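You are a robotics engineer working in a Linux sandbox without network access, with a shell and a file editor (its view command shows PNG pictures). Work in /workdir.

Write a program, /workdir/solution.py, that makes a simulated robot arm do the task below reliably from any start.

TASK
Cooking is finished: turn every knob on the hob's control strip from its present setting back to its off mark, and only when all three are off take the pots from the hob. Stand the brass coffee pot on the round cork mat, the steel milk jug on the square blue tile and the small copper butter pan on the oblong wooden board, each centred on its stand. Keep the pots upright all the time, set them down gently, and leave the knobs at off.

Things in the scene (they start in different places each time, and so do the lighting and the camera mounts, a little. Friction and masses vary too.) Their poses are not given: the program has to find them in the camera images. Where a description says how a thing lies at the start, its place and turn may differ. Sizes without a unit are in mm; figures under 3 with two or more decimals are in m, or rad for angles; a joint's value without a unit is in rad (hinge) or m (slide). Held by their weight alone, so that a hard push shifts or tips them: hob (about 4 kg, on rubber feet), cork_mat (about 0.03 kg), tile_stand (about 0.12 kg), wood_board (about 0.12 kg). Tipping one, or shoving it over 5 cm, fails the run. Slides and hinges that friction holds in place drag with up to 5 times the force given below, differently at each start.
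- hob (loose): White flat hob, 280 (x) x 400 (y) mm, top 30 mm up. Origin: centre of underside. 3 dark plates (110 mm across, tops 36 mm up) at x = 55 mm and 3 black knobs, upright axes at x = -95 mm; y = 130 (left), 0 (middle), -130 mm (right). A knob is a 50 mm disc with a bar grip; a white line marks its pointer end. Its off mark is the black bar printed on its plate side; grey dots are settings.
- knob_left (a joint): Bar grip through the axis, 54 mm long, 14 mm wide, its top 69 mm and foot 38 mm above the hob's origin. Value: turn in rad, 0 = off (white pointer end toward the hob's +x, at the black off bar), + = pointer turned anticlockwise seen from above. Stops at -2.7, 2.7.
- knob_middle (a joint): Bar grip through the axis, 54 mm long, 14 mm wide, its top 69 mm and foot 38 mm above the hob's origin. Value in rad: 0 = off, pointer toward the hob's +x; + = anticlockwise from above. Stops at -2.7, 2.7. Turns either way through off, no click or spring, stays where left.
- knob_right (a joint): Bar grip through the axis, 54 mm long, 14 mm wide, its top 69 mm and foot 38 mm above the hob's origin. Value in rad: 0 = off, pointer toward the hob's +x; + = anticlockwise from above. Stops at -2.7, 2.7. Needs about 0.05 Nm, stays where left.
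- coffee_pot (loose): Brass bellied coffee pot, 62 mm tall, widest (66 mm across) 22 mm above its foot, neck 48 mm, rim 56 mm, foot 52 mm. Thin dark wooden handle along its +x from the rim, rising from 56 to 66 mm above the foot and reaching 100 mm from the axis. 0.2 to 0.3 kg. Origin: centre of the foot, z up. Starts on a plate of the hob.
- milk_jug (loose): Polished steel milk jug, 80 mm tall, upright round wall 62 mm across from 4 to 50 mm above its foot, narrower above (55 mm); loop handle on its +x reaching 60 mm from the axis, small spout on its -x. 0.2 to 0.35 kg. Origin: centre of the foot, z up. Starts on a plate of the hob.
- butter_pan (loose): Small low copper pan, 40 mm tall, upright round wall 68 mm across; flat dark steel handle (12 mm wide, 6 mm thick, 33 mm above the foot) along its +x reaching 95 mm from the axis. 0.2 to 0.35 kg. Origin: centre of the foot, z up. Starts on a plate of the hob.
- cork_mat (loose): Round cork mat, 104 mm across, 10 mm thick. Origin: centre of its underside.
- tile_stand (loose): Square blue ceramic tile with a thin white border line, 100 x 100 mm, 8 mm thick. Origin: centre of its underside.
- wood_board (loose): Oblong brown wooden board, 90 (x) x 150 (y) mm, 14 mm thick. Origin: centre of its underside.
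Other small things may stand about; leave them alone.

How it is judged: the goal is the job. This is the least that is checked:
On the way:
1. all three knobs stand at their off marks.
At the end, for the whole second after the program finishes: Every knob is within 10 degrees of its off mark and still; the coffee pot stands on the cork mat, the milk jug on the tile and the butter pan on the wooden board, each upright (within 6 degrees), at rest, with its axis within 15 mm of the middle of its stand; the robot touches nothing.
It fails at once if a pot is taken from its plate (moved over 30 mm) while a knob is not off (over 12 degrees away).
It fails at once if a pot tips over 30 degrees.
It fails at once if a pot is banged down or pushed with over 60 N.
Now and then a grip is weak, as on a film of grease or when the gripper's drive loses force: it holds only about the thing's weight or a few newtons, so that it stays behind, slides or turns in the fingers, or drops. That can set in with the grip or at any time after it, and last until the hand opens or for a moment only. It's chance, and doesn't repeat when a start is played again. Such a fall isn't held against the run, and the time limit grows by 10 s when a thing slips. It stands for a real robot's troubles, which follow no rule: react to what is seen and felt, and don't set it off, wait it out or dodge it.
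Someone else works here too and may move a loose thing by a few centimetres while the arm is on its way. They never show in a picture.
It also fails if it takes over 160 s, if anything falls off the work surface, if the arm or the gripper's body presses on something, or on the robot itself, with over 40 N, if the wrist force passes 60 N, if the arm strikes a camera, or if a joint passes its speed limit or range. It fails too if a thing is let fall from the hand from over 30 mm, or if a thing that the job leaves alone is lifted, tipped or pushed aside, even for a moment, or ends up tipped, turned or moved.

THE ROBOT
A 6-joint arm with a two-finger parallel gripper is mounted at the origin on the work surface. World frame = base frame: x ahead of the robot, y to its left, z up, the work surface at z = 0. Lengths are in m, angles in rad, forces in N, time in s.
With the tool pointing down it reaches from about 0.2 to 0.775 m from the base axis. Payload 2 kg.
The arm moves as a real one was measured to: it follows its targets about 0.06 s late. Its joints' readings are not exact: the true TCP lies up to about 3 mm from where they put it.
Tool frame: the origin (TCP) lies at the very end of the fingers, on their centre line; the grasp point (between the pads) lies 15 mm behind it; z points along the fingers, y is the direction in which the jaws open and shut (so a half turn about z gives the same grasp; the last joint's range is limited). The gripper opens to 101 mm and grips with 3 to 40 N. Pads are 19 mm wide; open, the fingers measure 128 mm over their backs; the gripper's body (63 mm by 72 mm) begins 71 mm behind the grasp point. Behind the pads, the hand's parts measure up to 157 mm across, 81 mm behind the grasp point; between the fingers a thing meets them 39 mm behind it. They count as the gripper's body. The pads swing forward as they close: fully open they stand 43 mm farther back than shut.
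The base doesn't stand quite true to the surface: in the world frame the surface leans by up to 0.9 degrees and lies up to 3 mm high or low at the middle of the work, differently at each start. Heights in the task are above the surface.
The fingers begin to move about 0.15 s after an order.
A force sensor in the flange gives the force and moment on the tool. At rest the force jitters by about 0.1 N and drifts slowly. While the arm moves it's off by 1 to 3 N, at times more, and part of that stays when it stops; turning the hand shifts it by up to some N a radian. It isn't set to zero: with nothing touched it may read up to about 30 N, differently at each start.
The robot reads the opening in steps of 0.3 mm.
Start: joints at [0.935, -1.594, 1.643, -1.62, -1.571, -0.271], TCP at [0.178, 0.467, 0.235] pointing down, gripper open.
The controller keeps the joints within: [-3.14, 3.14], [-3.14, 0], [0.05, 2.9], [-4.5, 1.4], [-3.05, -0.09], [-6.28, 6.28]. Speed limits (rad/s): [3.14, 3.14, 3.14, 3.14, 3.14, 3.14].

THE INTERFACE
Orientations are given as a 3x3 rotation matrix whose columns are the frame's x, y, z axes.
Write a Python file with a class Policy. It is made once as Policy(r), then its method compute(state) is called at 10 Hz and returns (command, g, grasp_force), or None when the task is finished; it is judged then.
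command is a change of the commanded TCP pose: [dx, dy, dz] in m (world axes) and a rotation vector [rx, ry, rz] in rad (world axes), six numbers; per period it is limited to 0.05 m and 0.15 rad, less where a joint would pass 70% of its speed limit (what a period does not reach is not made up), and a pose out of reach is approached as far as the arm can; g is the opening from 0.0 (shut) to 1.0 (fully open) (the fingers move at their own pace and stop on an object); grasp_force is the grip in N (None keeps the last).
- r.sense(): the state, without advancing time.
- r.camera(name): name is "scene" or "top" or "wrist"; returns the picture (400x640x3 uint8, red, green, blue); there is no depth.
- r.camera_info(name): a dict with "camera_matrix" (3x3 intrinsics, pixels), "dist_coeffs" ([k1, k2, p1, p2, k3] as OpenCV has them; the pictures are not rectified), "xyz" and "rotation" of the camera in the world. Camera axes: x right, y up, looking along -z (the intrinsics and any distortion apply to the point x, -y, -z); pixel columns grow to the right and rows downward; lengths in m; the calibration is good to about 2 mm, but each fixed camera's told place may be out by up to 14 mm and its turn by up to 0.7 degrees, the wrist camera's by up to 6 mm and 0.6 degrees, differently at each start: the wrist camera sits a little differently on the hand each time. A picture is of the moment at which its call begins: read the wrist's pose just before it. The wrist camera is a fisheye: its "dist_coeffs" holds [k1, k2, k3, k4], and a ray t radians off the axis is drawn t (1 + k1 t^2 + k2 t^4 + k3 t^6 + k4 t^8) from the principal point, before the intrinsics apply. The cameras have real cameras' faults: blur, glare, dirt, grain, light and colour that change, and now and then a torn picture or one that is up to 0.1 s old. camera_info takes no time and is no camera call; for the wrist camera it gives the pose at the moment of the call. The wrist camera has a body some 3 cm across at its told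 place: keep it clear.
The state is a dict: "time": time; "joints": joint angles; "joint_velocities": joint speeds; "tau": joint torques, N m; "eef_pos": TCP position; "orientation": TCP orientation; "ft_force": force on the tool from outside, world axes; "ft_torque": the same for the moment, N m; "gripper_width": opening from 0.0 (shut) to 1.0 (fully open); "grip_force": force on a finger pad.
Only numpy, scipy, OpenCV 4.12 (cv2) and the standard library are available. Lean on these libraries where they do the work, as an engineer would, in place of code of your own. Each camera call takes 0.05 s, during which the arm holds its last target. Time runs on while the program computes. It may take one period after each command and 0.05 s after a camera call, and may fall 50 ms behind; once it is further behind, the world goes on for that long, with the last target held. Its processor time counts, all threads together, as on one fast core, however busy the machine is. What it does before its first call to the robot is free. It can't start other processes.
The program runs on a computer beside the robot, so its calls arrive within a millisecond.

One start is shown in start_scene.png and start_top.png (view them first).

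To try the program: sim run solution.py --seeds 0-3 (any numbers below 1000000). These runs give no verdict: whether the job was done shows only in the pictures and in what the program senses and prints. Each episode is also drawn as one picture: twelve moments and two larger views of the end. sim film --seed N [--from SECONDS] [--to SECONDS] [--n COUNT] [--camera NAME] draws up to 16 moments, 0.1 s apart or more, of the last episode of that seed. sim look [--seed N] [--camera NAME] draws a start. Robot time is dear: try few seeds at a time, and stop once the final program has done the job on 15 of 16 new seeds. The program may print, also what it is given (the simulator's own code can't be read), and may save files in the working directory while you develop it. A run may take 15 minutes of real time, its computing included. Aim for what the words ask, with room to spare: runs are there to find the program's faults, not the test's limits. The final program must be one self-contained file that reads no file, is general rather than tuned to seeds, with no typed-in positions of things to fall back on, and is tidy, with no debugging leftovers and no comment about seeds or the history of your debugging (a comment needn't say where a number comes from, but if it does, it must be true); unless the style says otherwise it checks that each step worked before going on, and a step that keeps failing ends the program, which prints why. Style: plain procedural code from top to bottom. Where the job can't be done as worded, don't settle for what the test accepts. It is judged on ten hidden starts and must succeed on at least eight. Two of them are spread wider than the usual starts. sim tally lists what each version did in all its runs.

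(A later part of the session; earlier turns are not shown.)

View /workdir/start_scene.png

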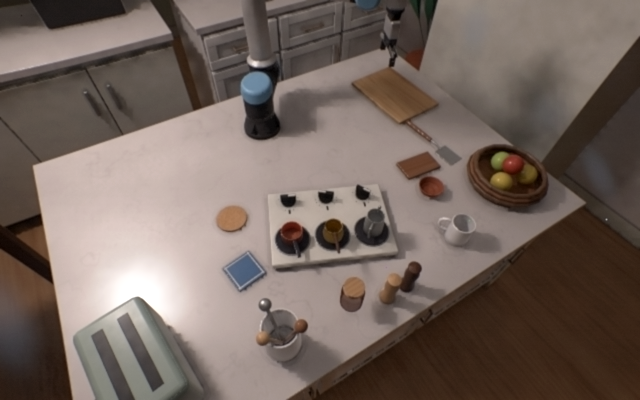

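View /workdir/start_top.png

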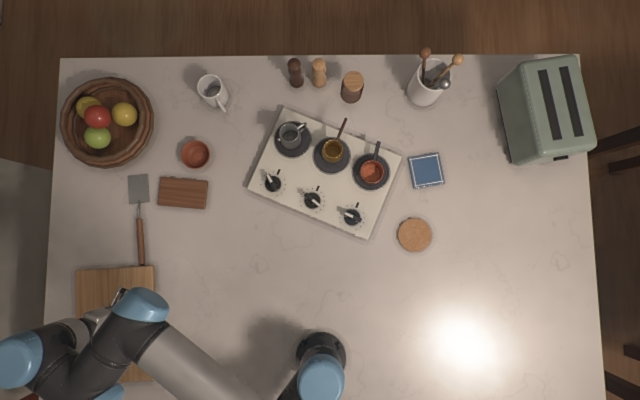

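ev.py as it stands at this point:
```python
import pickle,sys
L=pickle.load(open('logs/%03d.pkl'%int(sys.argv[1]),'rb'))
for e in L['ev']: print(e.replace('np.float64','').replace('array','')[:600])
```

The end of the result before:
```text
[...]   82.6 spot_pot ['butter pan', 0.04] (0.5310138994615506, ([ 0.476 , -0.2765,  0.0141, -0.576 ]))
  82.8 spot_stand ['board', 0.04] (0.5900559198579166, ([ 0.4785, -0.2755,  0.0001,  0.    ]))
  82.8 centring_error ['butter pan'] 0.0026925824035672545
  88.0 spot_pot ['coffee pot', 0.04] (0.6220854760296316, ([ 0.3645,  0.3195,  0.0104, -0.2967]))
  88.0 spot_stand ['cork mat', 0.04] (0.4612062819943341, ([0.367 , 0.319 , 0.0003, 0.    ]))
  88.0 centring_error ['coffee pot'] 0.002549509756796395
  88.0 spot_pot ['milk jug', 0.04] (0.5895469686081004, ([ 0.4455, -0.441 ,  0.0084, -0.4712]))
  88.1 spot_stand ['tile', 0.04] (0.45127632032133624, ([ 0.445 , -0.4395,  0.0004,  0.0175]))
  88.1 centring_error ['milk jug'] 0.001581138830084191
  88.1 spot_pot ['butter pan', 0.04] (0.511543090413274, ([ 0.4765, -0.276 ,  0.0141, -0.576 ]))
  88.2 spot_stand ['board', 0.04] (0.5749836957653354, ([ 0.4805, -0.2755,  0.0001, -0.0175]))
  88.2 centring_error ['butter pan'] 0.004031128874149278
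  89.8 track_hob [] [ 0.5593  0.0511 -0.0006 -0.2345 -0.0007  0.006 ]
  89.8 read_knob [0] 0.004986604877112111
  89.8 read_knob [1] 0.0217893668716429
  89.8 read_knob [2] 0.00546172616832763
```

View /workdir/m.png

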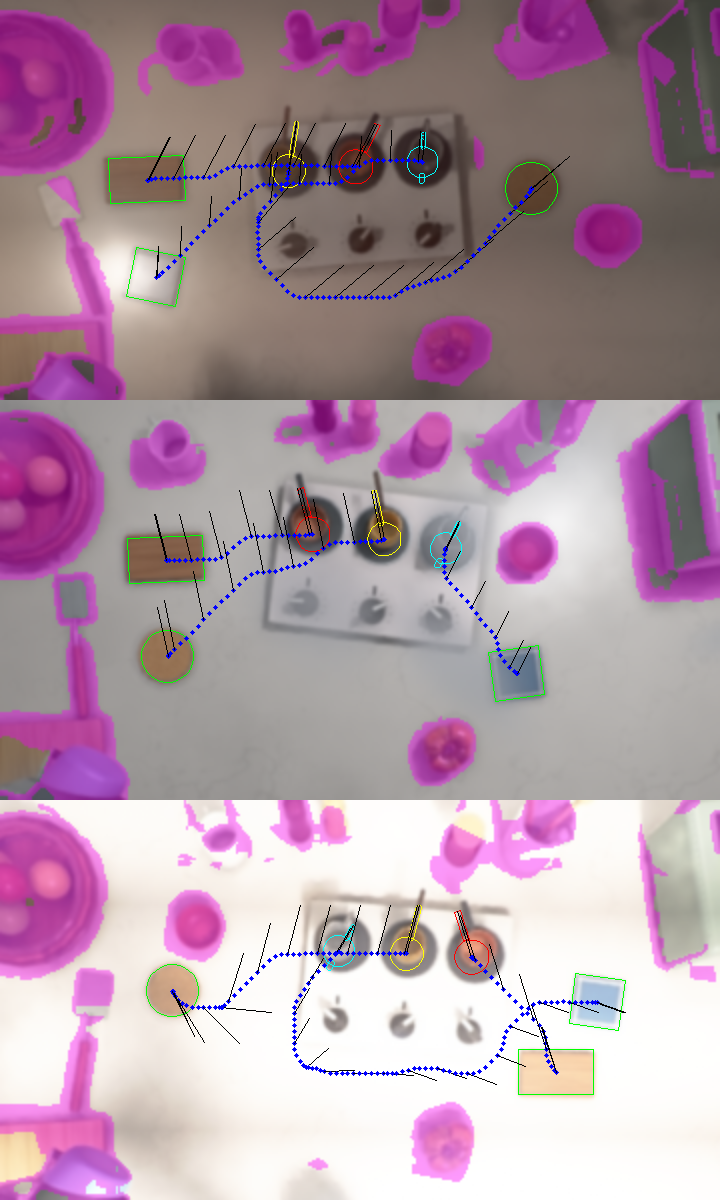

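View /workdir/pics/film_5_1.png

```bash
cd /workdir; cat > tr.py <<'E'
import pickle,sys,numpy as np
np.set_printoptions(precision=3,suppress=True,linewidth=200)
L=pickle.load(open('logs/%03d.pkl'%int(sys.argv[1]),'rb')); a,b=map(float,sys.argv[2:4])
for s,c,ph,p in L['steps']:
    if a<=s['time']<=b:
        R=s['orientation']; print('%6.2f %-12s'%(s['time'],ph),s['eef_pos'],'%5.2f'%np.arctan2(R[1,0],R[0,0]),'w %.1f gf %.1f'%(s['gripper_width']*101,s['grip_force']),'F',(s['ft_force']@R*[1,1,-1]).round(1),'M',(s['ft_torque']@R).round(2))
E
python3 tr.py 0 36 39.5; echo; python3 tr.py 0 60.4 69
cat > vw.py <<'E'
import pickle,sys,numpy as np,cv2
L=pickle.load(open('logs/%03d.pkl'%int(sys.argv[1]),'rb')); a,b=map(float,sys.argv[2:4]); I=[]
for t,fn,n,info,png,m in L['views']:
    if a<=t<=b:
        im=(255*(cv2.imdecode(png,1)[...,::-1]/255.)**.7).astype(np.uint8).copy(); cv2.putText(im,'%.1f %s'%(t,fn),(5,20),0,.6,(0,255,255),2); I.append(im)
while len(I)%3: I.append(I[0]*0)
cv2.imwrite('m.png',np.vstack([np.hstack(I[i:i+3]) for i in range(0,len(I),3)]))
E
python3 vw.py 0 45 83
```

View /workdir/m.png

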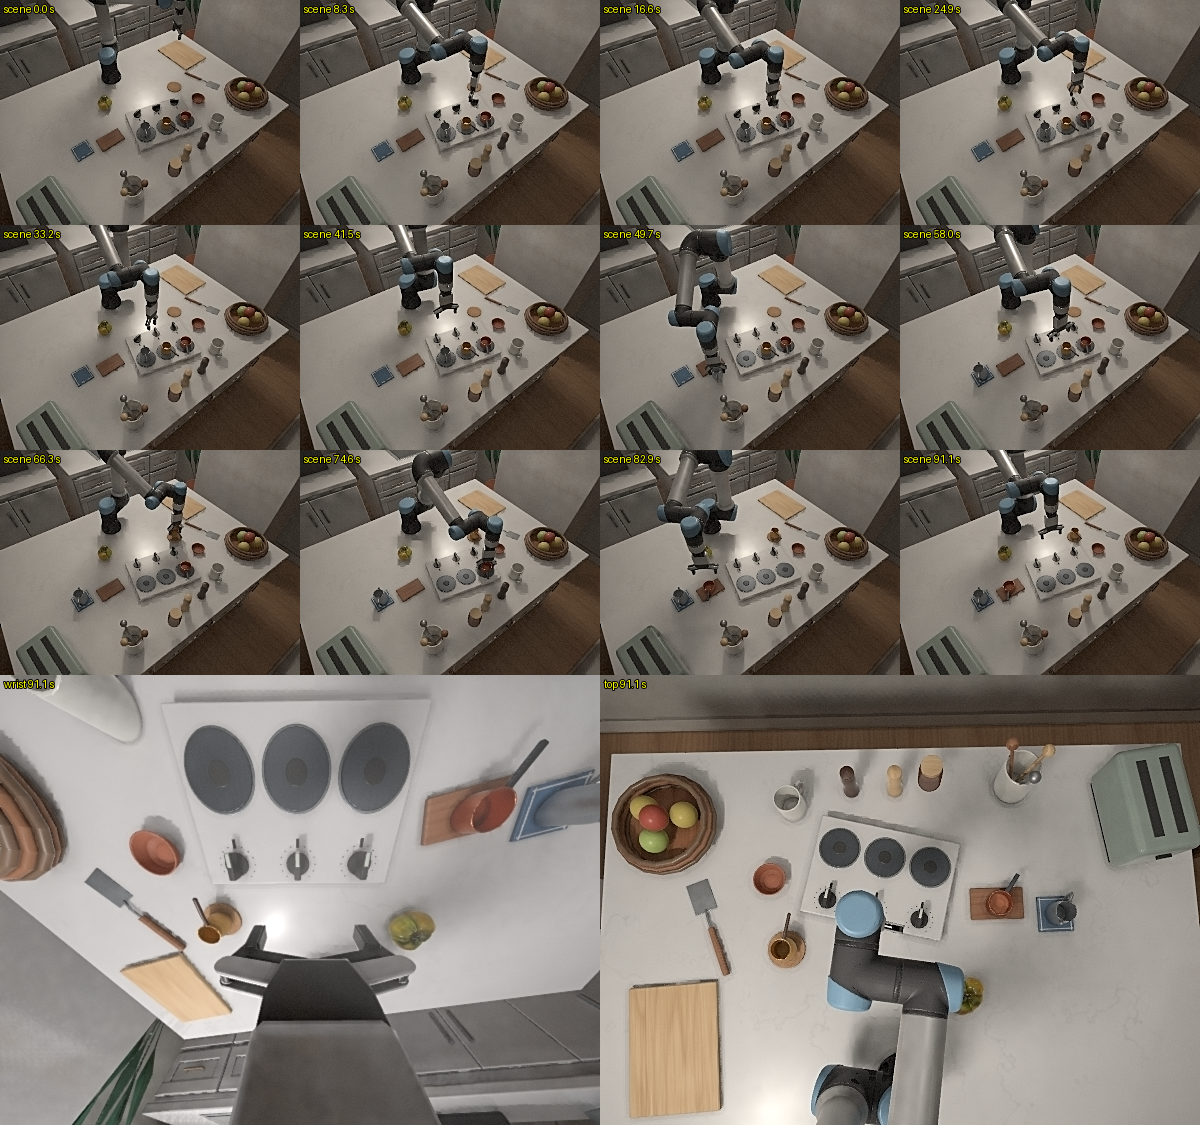

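```text
 36.07 lower        [ 0.437 -0.054  0.05 ]  1.80 w 45.0 gf 0.0 F [-2.8  1.7 -1.7] M [ 0.01 -0.05  0.04]
 36.17 twist_knob   [ 0.437 -0.054  0.047]  1.80 w 45.0 gf 0.0 F [-2.8  1.  -2.3] M [ 0.01 -0.04  0.04]
 36.27 set_fingers  [ 0.437 -0.054  0.046]  1.80 w 45.0 gf 0.0 F [-2.6  1.1 -1.5] M [ 0.01 -0.03  0.03]
 36.37 set_fingers  [ 0.437 -0.054  0.046]  1.80 w 45.0 gf 0.0 F [-2.9  0.8 -1.4] M [ 0.01 -0.05  0.04]
 36.47 set_fingers  [ 0.437 -0.054  0.046]  1.80 w 39.9 gf 0.0 F [-2.8  1.  -1.6] M [-0.01 -0.04  0.03]
 36.57 set_fingers  [ 0.437 -0.054  0.046]  1.80 w 27.2 gf 0.0 F [-2.8  1.2 -1.5] M [-0.01 -0.04  0.04]
 36.67 set_fingers  [ 0.437 -0.054  0.046]  1.80 w 14.6 gf 2.6 F [-2.7  3.9  1.2] M [-1.2   0.01  0.06]
 36.77 set_fingers  [ 0.437 -0.054  0.046]  1.80 w 13.2 gf 25.8 F [-2.3  3.2  2.8] M [-0.34  0.36  0.12]
 36.87 twist_knob   [ 0.437 -0.054  0.046]  1.80 w 13.2 gf 25.8 F [-2.3  3.2  2.7] M [-0.35  0.35  0.13]
 36.97 twist_knob   [ 0.437 -0.054  0.046]  1.78 w 13.2 gf 25.8 F [-1.7  3.   3.2] M [-0.29  0.28 -0.06]
 37.07 twist_knob   [ 0.437 -0.054  0.046]  1.71 w 13.2 gf 25.8 F [-2.1  2.5  2.8] M [-0.18  0.31 -0.06]
 37.17 twist_knob   [ 0.437 -0.054  0.046]  1.60 w 13.2 gf 25.9 F [-1.7  2.5  3. ] M [ 0.04  0.31 -0.06]
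 37.27 twist_knob   [ 0.437 -0.054  0.046]  1.48 w 13.2 gf 26.0 F [-2.   1.1  4.1] M [ 0.26  0.27 -0.05]
 37.37 twist_knob   [ 0.437 -0.054  0.046]  1.35 w 13.2 gf 26.1 F [-1.1  0.8  4.3] M [ 0.48  0.2  -0.07]
 37.47 twist_knob   [ 0.437 -0.054  0.046]  1.22 w 13.2 gf 26.2 F [-3.   0.9  5.1] M [ 0.72  0.09 -0.02]
 37.57 twist_knob   [ 0.437 -0.054  0.046]  1.10 w 13.2 gf 26.3 F [-3.1 -0.2  5.2] M [ 0.89 -0.05 -0.07]
 37.67 twist_knob   [ 0.437 -0.054  0.046]  0.97 w 13.2 gf 26.3 F [-4.2 -0.2  5.4] M [ 1.04 -0.21 -0.05]
 37.77 twist_knob   [ 0.437 -0.054  0.046]  0.84 w 13.2 gf 26.4 F [-5.   0.   5.6] M [ 1.19 -0.41 -0.03]
 37.87 twist_knob   [ 0.437 -0.054  0.046]  0.72 w 13.2 gf 26.5 F [-5.7 -0.1  6.5] M [ 1.3  -0.65 -0.03]
 37.97 twist_knob   [ 0.437 -0.054  0.046]  0.59 w 13.2 gf 26.6 F [-6.3 -0.3  6.8] M [ 1.36 -0.86 -0.04]
 38.07 twist_knob   [ 0.437 -0.054  0.046]  0.46 w 13.2 gf 26.7 F [-7.2 -1.4  6.6] M [ 1.38 -1.06 -0.01]
 38.17 twist_knob   [ 0.437 -0.054  0.046]  0.33 w 13.2 gf 26.7 F [-6.7 -0.2  7.2] M [ 1.33 -1.16 -0.05]
 38.27 twist_knob   [ 0.437 -0.054  0.046]  0.21 w 13.2 gf 26.7 F [-5.7  0.2  7.4] M [ 1.28 -1.32 -0.03]
 38.37 twist_knob   [ 0.437 -0.054  0.046]  0.08 w 13.2 gf 26.8 F [-7.8  1.3  9.2] M [ 1.19 -1.55  0.  ]
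 38.47 twist_knob   [ 0.437 -0.054  0.046] -0.05 w 13.2 gf 26.8 F [-8.8 -0.   8.4] M [ 1.09 -1.67 -0.01]
 38.57 twist_knob   [ 0.437 -0.054  0.046] -0.15 w 13.2 gf 26.7 F [-7.4  0.9  7.2] M [ 1.   -1.64 -0.01]
 38.67 twist_knob   [ 0.437 -0.054  0.046] -0.21 w 13.2 gf 26.7 F [-8.   0.8  8. ] M [ 0.96 -1.6  -0.02]
 38.77 twist_knob   [ 0.437 -0.054  0.046] -0.23 w 13.2 gf 26.7 F [-7.9  1.3  8.2] M [ 0.92 -1.58 -0.  ]
 38.87 set_fingers  [ 0.437 -0.054  0.046] -0.23 w 13.2 gf 26.7 F [-8.   1.2  7.6] M [ 0.92 -1.61 -0.  ]
 38.97 set_fingers  [ 0.437 -0.054  0.046] -0.23 w 13.2 gf 26.7 F [-7.8  1.5  8. ] M [ 0.92 -1.6   0.  ]
 39.07 set_fingers  [ 0.437 -0.054  0.046] -0.23 w 18.1 gf 0.0 F [-3.8  4.8 -1.5] M [-0.03 -0.05  0.09]
 39.17 set_fingers  [ 0.437 -0.054  0.046] -0.23 w 31.0 gf 0.0 F [-3.9  4.4 -1.2] M [-0.03 -0.05  0.11]
 39.27 set_fingers  [ 0.437 -0.054  0.046] -0.23 w 43.7 gf 0.0 F [-3.8  4.5 -0.9] M [-0.02 -0.06  0.1 ]
 39.37 set_fingers  [ 0.437 -0.054  0.046] -0.23 w 45.0 gf 0.0 F [-3.6  4.7 -1.1] M [-0.02 -0.03  0.09]
 39.47 twist_knob   [ 0.437 -0.054  0.046] -0.23 w 45.0 gf 0.0 F [-3.8  4.7 -1.1] M [-0.03 -0.05  0.1 ]

 60.43 lower        [0.613 0.037 0.044] -3.09 w 101.1 gf 0.0 F [-0.   2.  -2.1] M [-0.01 -0.01  0.02]
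 60.53 lower        [0.613 0.037 0.039] -3.09 w 101.1 gf 0.0 F [ 0.6  2.1 -2.2] M [ 0.01 -0.03  0.04]
 60.63 set_fingers  [0.613 0.037 0.035] -3.09 w 101.1 gf 0.0 F [-0.4  2.6 -1.5] M [-0.01 -0.02  0.04]
 60.73 set_fingers  [0.613 0.037 0.033] -3.09 w 101.1 gf 0.0 F [-0.7  2.2 -1.7] M [ 0.01 -0.02  0.03]
 60.83 set_fingers  [0.613 0.037 0.033] -3.09 w 98.4 gf 0.0 F [-0.5  2.3 -1.6] M [ 0.01 -0.03  0.04]
 60.93 set_fingers  [0.613 0.037 0.033] -3.09 w 90.3 gf 0.0 F [-0.5  2.4 -2. ] M [-0.03 -0.03  0.02]
 61.03 set_fingers  [0.613 0.037 0.034] -3.09 w 78.7 gf 0.0 F [-0.5  2.4 -1.9] M [ 0.01 -0.03  0.05]
 61.13 set_fingers  [0.613 0.037 0.034] -3.09 w 65.0 gf 19.5 F [ 6.4  1.2 23.9] M [0.36 2.25 0.05]
 61.23 carry        [0.613 0.037 0.034] -3.09 w 64.7 gf 21.3 F [3.8 2.1 5.9] M [0.19 1.25 0.04]
 61.48 carry        [0.612 0.037 0.036] -3.09 w 64.4 gf 26.2 F [ 0.1  2.3 -4.9] M [-0.02  0.01  0.04]
 61.58 carry        [0.612 0.037 0.045] -3.09 w 64.4 gf 26.2 F [-1.1  1.8 -4.8] M [-0.   -0.05  0.04]
 61.67 carry        [0.612 0.03  0.054] -3.09 w 64.4 gf 26.2 F [-0.5  2.3 -3.5] M [-0.09 -0.05  0.05]
 61.77 carry        [0.607 0.015 0.056] -3.09 w 64.4 gf 26.2 F [-1.3  2.8 -4. ] M [ 0.02 -0.06  0.05]
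 61.88 carry        [ 0.597 -0.     0.055] -3.09 w 64.4 gf 26.2 F [-0.2  3.5 -3.4] M [ 0.04 -0.03  0.04]
 61.98 carry        [ 0.586 -0.014  0.055] -3.09 w 64.4 gf 26.2 F [-1.2  2.8 -4.1] M [ 0.01 -0.03  0.06]
 62.08 carry        [ 0.573 -0.027  0.056] -3.09 w 64.4 gf 26.2 F [-0.1  2.3 -3. ] M [ 0.   -0.03  0.05]
 62.17 carry        [ 0.561 -0.039  0.056] -3.09 w 64.4 gf 26.2 F [-0.7  2.7 -3.8] M [ 0.03 -0.04  0.06]
 62.27 carry        [ 0.548 -0.052  0.056] -3.09 w 64.4 gf 26.2 F [ 0.2  2.5 -3.8] M [ 0.01 -0.02  0.05]
 62.38 carry        [ 0.535 -0.064  0.056] -3.09 w 64.4 gf 26.2 F [-1.2  2.5 -5.1] M [ 0.02 -0.02  0.04]
 62.48 carry        [ 0.523 -0.077  0.056] -3.09 w 64.4 gf 26.2 F [-0.5  2.7 -5. ] M [ 0.   -0.02  0.04]
 62.58 carry        [ 0.51  -0.09   0.056] -3.09 w 64.4 gf 26.2 F [-0.6  2.5 -4.6] M [ 0.01 -0.03  0.04]
 62.67 carry        [ 0.498 -0.102  0.056] -3.09 w 64.4 gf 26.2 F [-0.8  1.8 -4.2] M [ 0.01 -0.02  0.04]
 62.77 carry        [ 0.485 -0.115  0.056] -3.09 w 64.4 gf 26.2 F [-1.6  3.3 -5.1] M [ 0.02 -0.02  0.04]
 62.88 carry        [ 0.473 -0.127  0.053] -3.09 w 64.4 gf 26.2 F [-0.5  2.3 -4.6] M [ 0.02 -0.03  0.05]
 62.98 carry        [ 0.458 -0.136  0.05 ] -3.10 w 64.4 gf 26.2 F [-2.   2.6 -3.7] M [ 0.03 -0.04  0.07]
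 63.08 carry        [ 0.443 -0.142  0.05 ]  3.12 w 64.4 gf 26.2 F [-0.5  2.3 -3.2] M [0.05 0.   0.04]
 63.17 carry        [ 0.431 -0.144  0.051]  3.01 w 64.4 gf 26.2 F [-1.2  2.9 -4.5] M [0.03 0.03 0.06]
 63.27 carry        [ 0.418 -0.142  0.051]  2.90 w 64.4 gf 26.2 F [-2.4  1.  -4. ] M [ 0.03 -0.04  0.04]
 63.38 carry        [ 0.403 -0.135  0.051]  2.85 w 64.4 gf 26.2 F [-0.8  0.9 -3.5] M [ 0.04 -0.01  0.03]
 63.48 carry        [ 0.389 -0.124  0.051]  2.84 w 64.4 gf 26.2 F [-0.9  0.4 -4.7] M [ 0.04 -0.01  0.04]
 63.58 carry        [ 0.378 -0.11   0.051]  2.84 w 64.4 gf 26.2 F [-1.2  1.3 -4.1] M [ 0.02 -0.02  0.02]
 63.67 carry        [ 0.369 -0.094  0.051]  2.84 w 64.4 gf 26.2 F [-0.9  1.  -3.1] M [ 0.01 -0.03  0.04]
 63.77 carry        [ 0.363 -0.078  0.051]  2.84 w 64.4 gf 26.2 F [-2.   1.7 -3.2] M [ 0.02 -0.02  0.03]
 63.88 carry        [ 0.36  -0.06   0.051]  2.84 w 64.4 gf 26.2 F [-0.9  2.7 -4.5] M [ 0.01 -0.01  0.04]
 63.98 carry        [ 0.359 -0.043  0.051]  2.84 w 64.4 gf 26.2 F [-0.5  1.  -3.9] M [ 0.   -0.04  0.03]
 64.08 carry        [ 0.356 -0.025  0.051]  2.84 w 64.4 gf 26.2 F [-1.1  1.8 -3.5] M [-0.02 -0.06  0.02]
 64.17 carry        [ 0.352 -0.01   0.047]  2.85 w 64.4 gf 26.2 F [ 0.1  0.7 -3.6] M [-0.   -0.03  0.03]
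 64.28 carry        [0.349 0.006 0.041]  2.84 w 64.4 gf 26.2 F [-0.8  0.3 -3.3] M [ 0.04 -0.03  0.02]
 64.38 carry        [0.348 0.023 0.04 ]  2.84 w 64.4 gf 26.2 F [-0.6  2.5 -3.8] M [ 0.01 -0.04  0.03]
 64.47 carry        [0.348 0.041 0.04 ]  2.84 w 64.4 gf 26.2 F [-0.7  1.  -4.3] M [ 0.   -0.03  0.02]
 64.58 carry        [0.348 0.059 0.04 ]  2.84 w 64.4 gf 26.2 F [-1.   0.4 -3.8] M [ 0.01 -0.03  0.02]
 64.67 carry        [0.348 0.077 0.04 ]  2.84 w 64.4 gf 26.2 F [-2.   2.1 -3.9] M [ 0.01 -0.04  0.05]
 64.78 carry        [0.348 0.094 0.04 ]  2.84 w 64.4 gf 26.2 F [-1.5  0.7 -3.2] M [-0.   -0.03  0.01]
 64.88 carry        [0.348 0.112 0.04 ]  2.84 w 64.4 gf 26.2 F [-2.2  1.3 -3. ] M [ 0.01 -0.05  0.03]
 64.97 carry        [0.348 0.13  0.04 ]  2.84 w 64.4 gf 26.2 F [-1.6  2.6 -3.9] M [ 0.01 -0.05  0.05]
 65.08 carry        [0.348 0.148 0.04 ]  2.84 w 64.4 gf 26.2 F [-1.4  0.7 -4.7] M [ 0.01 -0.03  0.03]
 65.17 carry        [0.348 0.163 0.034]  2.85 w 64.4 gf 26.2 F [-1.6  1.9 -2.5] M [-0.02 -0.05  0.04]
 65.28 carry        [0.348 0.177 0.024]  2.84 w 64.4 gf 26.2 F [-1.5  1.5 -4. ] M [ 0.04 -0.04  0.02]
 65.38 carry        [0.348 0.194 0.021]  2.84 w 64.4 gf 26.2 F [-1.9  0.5 -5.2] M [ 0.04 -0.05  0.04]
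 65.47 carry        [0.347 0.21  0.026]  2.85 w 64.4 gf 26.2 F [ 0.   2.7 -5.4] M [-0.02 -0.03  0.03]
 65.58 carry        [0.348 0.226 0.031]  2.84 w 64.4 gf 26.2 F [-2.2  1.  -4.3] M [ 0.03 -0.08  0.04]
 65.67 carry        [0.348 0.244 0.031]  2.84 w 64.4 gf 26.2 F [-1.6  2.4 -3.4] M [ 0.01 -0.03  0.03]
 65.78 carry        [0.348 0.262 0.031]  2.84 w 64.4 gf 26.2 F [-0.5  0.8 -3.8] M [ 0.02 -0.05  0.02]
 65.88 carry        [0.349 0.28  0.031]  2.84 w 64.4 gf 26.2 F [-0.7  0.8 -3.3] M [ 0.03 -0.03  0.03]
 65.97 carry        [0.353 0.297 0.031]  2.85 w 64.4 gf 26.2 F [-2.1  0.5 -3.6] M [ 0.02 -0.01  0.01]
 66.08 carry        [0.359 0.31  0.031]  2.85 w 64.4 gf 26.2 F [-0.5  1.6 -3.1] M [-0.04  0.01  0.04]
 66.17 carry        [0.364 0.317 0.031]  2.85 w 64.4 gf 26.2 F [-0.3  1.6 -3.7] M [-0.03 -0.01  0.03]
 66.28 carry        [0.366 0.319 0.031]  2.85 w 64.4 gf 26.2 F [-1.   2.2 -4.3] M [-0.03 -0.04  0.02]
 66.38 deliver      [0.366 0.319 0.031]  2.84 w 64.4 gf 26.2 F [-0.7  1.6 -4. ] M [ 0.01 -0.03  0.05]
 66.62 deliver      [0.366 0.319 0.031]  2.84 w 64.1 gf 28.3 F [-0.5  2.  -4.2] M [ 0.01 -0.04  0.03]
 66.72 deliver      [0.365 0.319 0.031]  2.84 w 64.1 gf 28.3 F [-0.7  2.1 -4.6] M [ 0.02 -0.04  0.05]
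 66.83 set_down     [0.364 0.32  0.031]  2.84 w 64.1 gf 28.3 F [-0.5  2.1 -4.5] M [ 0.01 -0.03  0.03]
 66.92 set_down     [0.363 0.32  0.031]  2.84 w 64.1 gf 28.3 F [-0.7  1.7 -4.5] M [ 0.   -0.03  0.04]
 67.03 set_down     [0.363 0.32  0.031]  2.84 w 64.1 gf 28.3 F [-0.5  1.8 -4.4] M [ 0.01 -0.03  0.02]
 67.12 set_down     [0.363 0.32  0.031]  2.84 w 64.1 gf 28.3 F [-0.5  1.8 -4.5] M [ 0.01 -0.03  0.04]
 67.22 lower        [0.363 0.32  0.031]  2.84 w 64.1 gf 28.3 F [-0.7  1.6 -4.5] M [ 0.   -0.04  0.02]
 67.33 lower        [0.363 0.32  0.03 ]  2.84 w 64.1 gf 28.3 F [-0.3  1.3 -4.2] M [ 0.02 -0.02  0.03]
 67.42 lower        [0.363 0.32  0.028]  2.84 w 64.1 gf 28.3 F [-0.8  1.1 -4.2] M [-0.   -0.04  0.02]
 67.53 lower        [0.363 0.32  0.026]  2.84 w 64.1 gf 28.3 F [-1.1  2.  -3.6] M [ 0.01 -0.02  0.03]
 67.62 lower        [0.363 0.32  0.024]  2.84 w 64.1 gf 28.3 F [ 0.1  1.9 -4.2] M [-0.   -0.02  0.03]
 67.72 lower        [0.363 0.32  0.022]  2.84 w 64.1 gf 28.3 F [-1.   2.5 -3.7] M [ 0.01 -0.01  0.05]
 67.83 lower        [0.363 0.32  0.02 ]  2.84 w 64.1 gf 28.3 F [-0.9  2.5 -3.3] M [-0.01 -0.02  0.04]
 67.92 lower        [0.363 0.32  0.018]  2.84 w 64.1 gf 28.3 F [-1.1  1.9 -3.3] M [ 0.01 -0.01  0.05]
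 68.03 lower        [0.363 0.32  0.016]  2.84 w 64.1 gf 28.3 F [-1.4  2.  -3.9] M [ 0.   -0.02  0.05]
 68.12 lower        [0.363 0.32  0.015]  2.84 w 64.1 gf 28.3 F [-1.6  2.4 -3.4] M [ 0.01 -0.01  0.06]
 68.22 lower        [0.363 0.32  0.015]  2.84 w 64.1 gf 28.3 F [-1.6  2.2 -3.5] M [ 0.01 -0.03  0.04]
 68.33 lower        [0.363 0.32  0.014]  2.84 w 64.1 gf 28.6 F [0.1 1.7 1.5] M [0.21 0.36 0.04]
 68.42 set_fingers  [0.364 0.32  0.014]  2.84 w 64.1 gf 28.7 F [0.2 1.  3.1] M [0.33 0.42 0.01]
 68.53 set_fingers  [0.364 0.32  0.014]  2.84 w 64.1 gf 28.7 F [0.2 1.1 2.8] M [0.31 0.4  0.03]
 68.62 set_fingers  [0.363 0.32  0.014]  2.84 w 69.3 gf 0.0 F [-1.   2.1 -1.2] M [ 0.02 -0.01  0.03]
 68.72 set_fingers  [0.363 0.32  0.014]  2.84 w 81.9 gf 0.0 F [-0.9  2.3 -1.4] M [-0.   -0.03  0.03]
 68.83 set_fingers  [0.364 0.32  0.014]  2.84 w 92.5 gf 0.0 F [-1.   1.9 -1.6] M [ 0.02 -0.04  0.05]
 68.92 set_fingers  [0.364 0.32  0.014]  2.84 w 99.7 gf 0.0 F [-1.1  2.1 -1.4] M [-0.01 -0.03  0.02]
```

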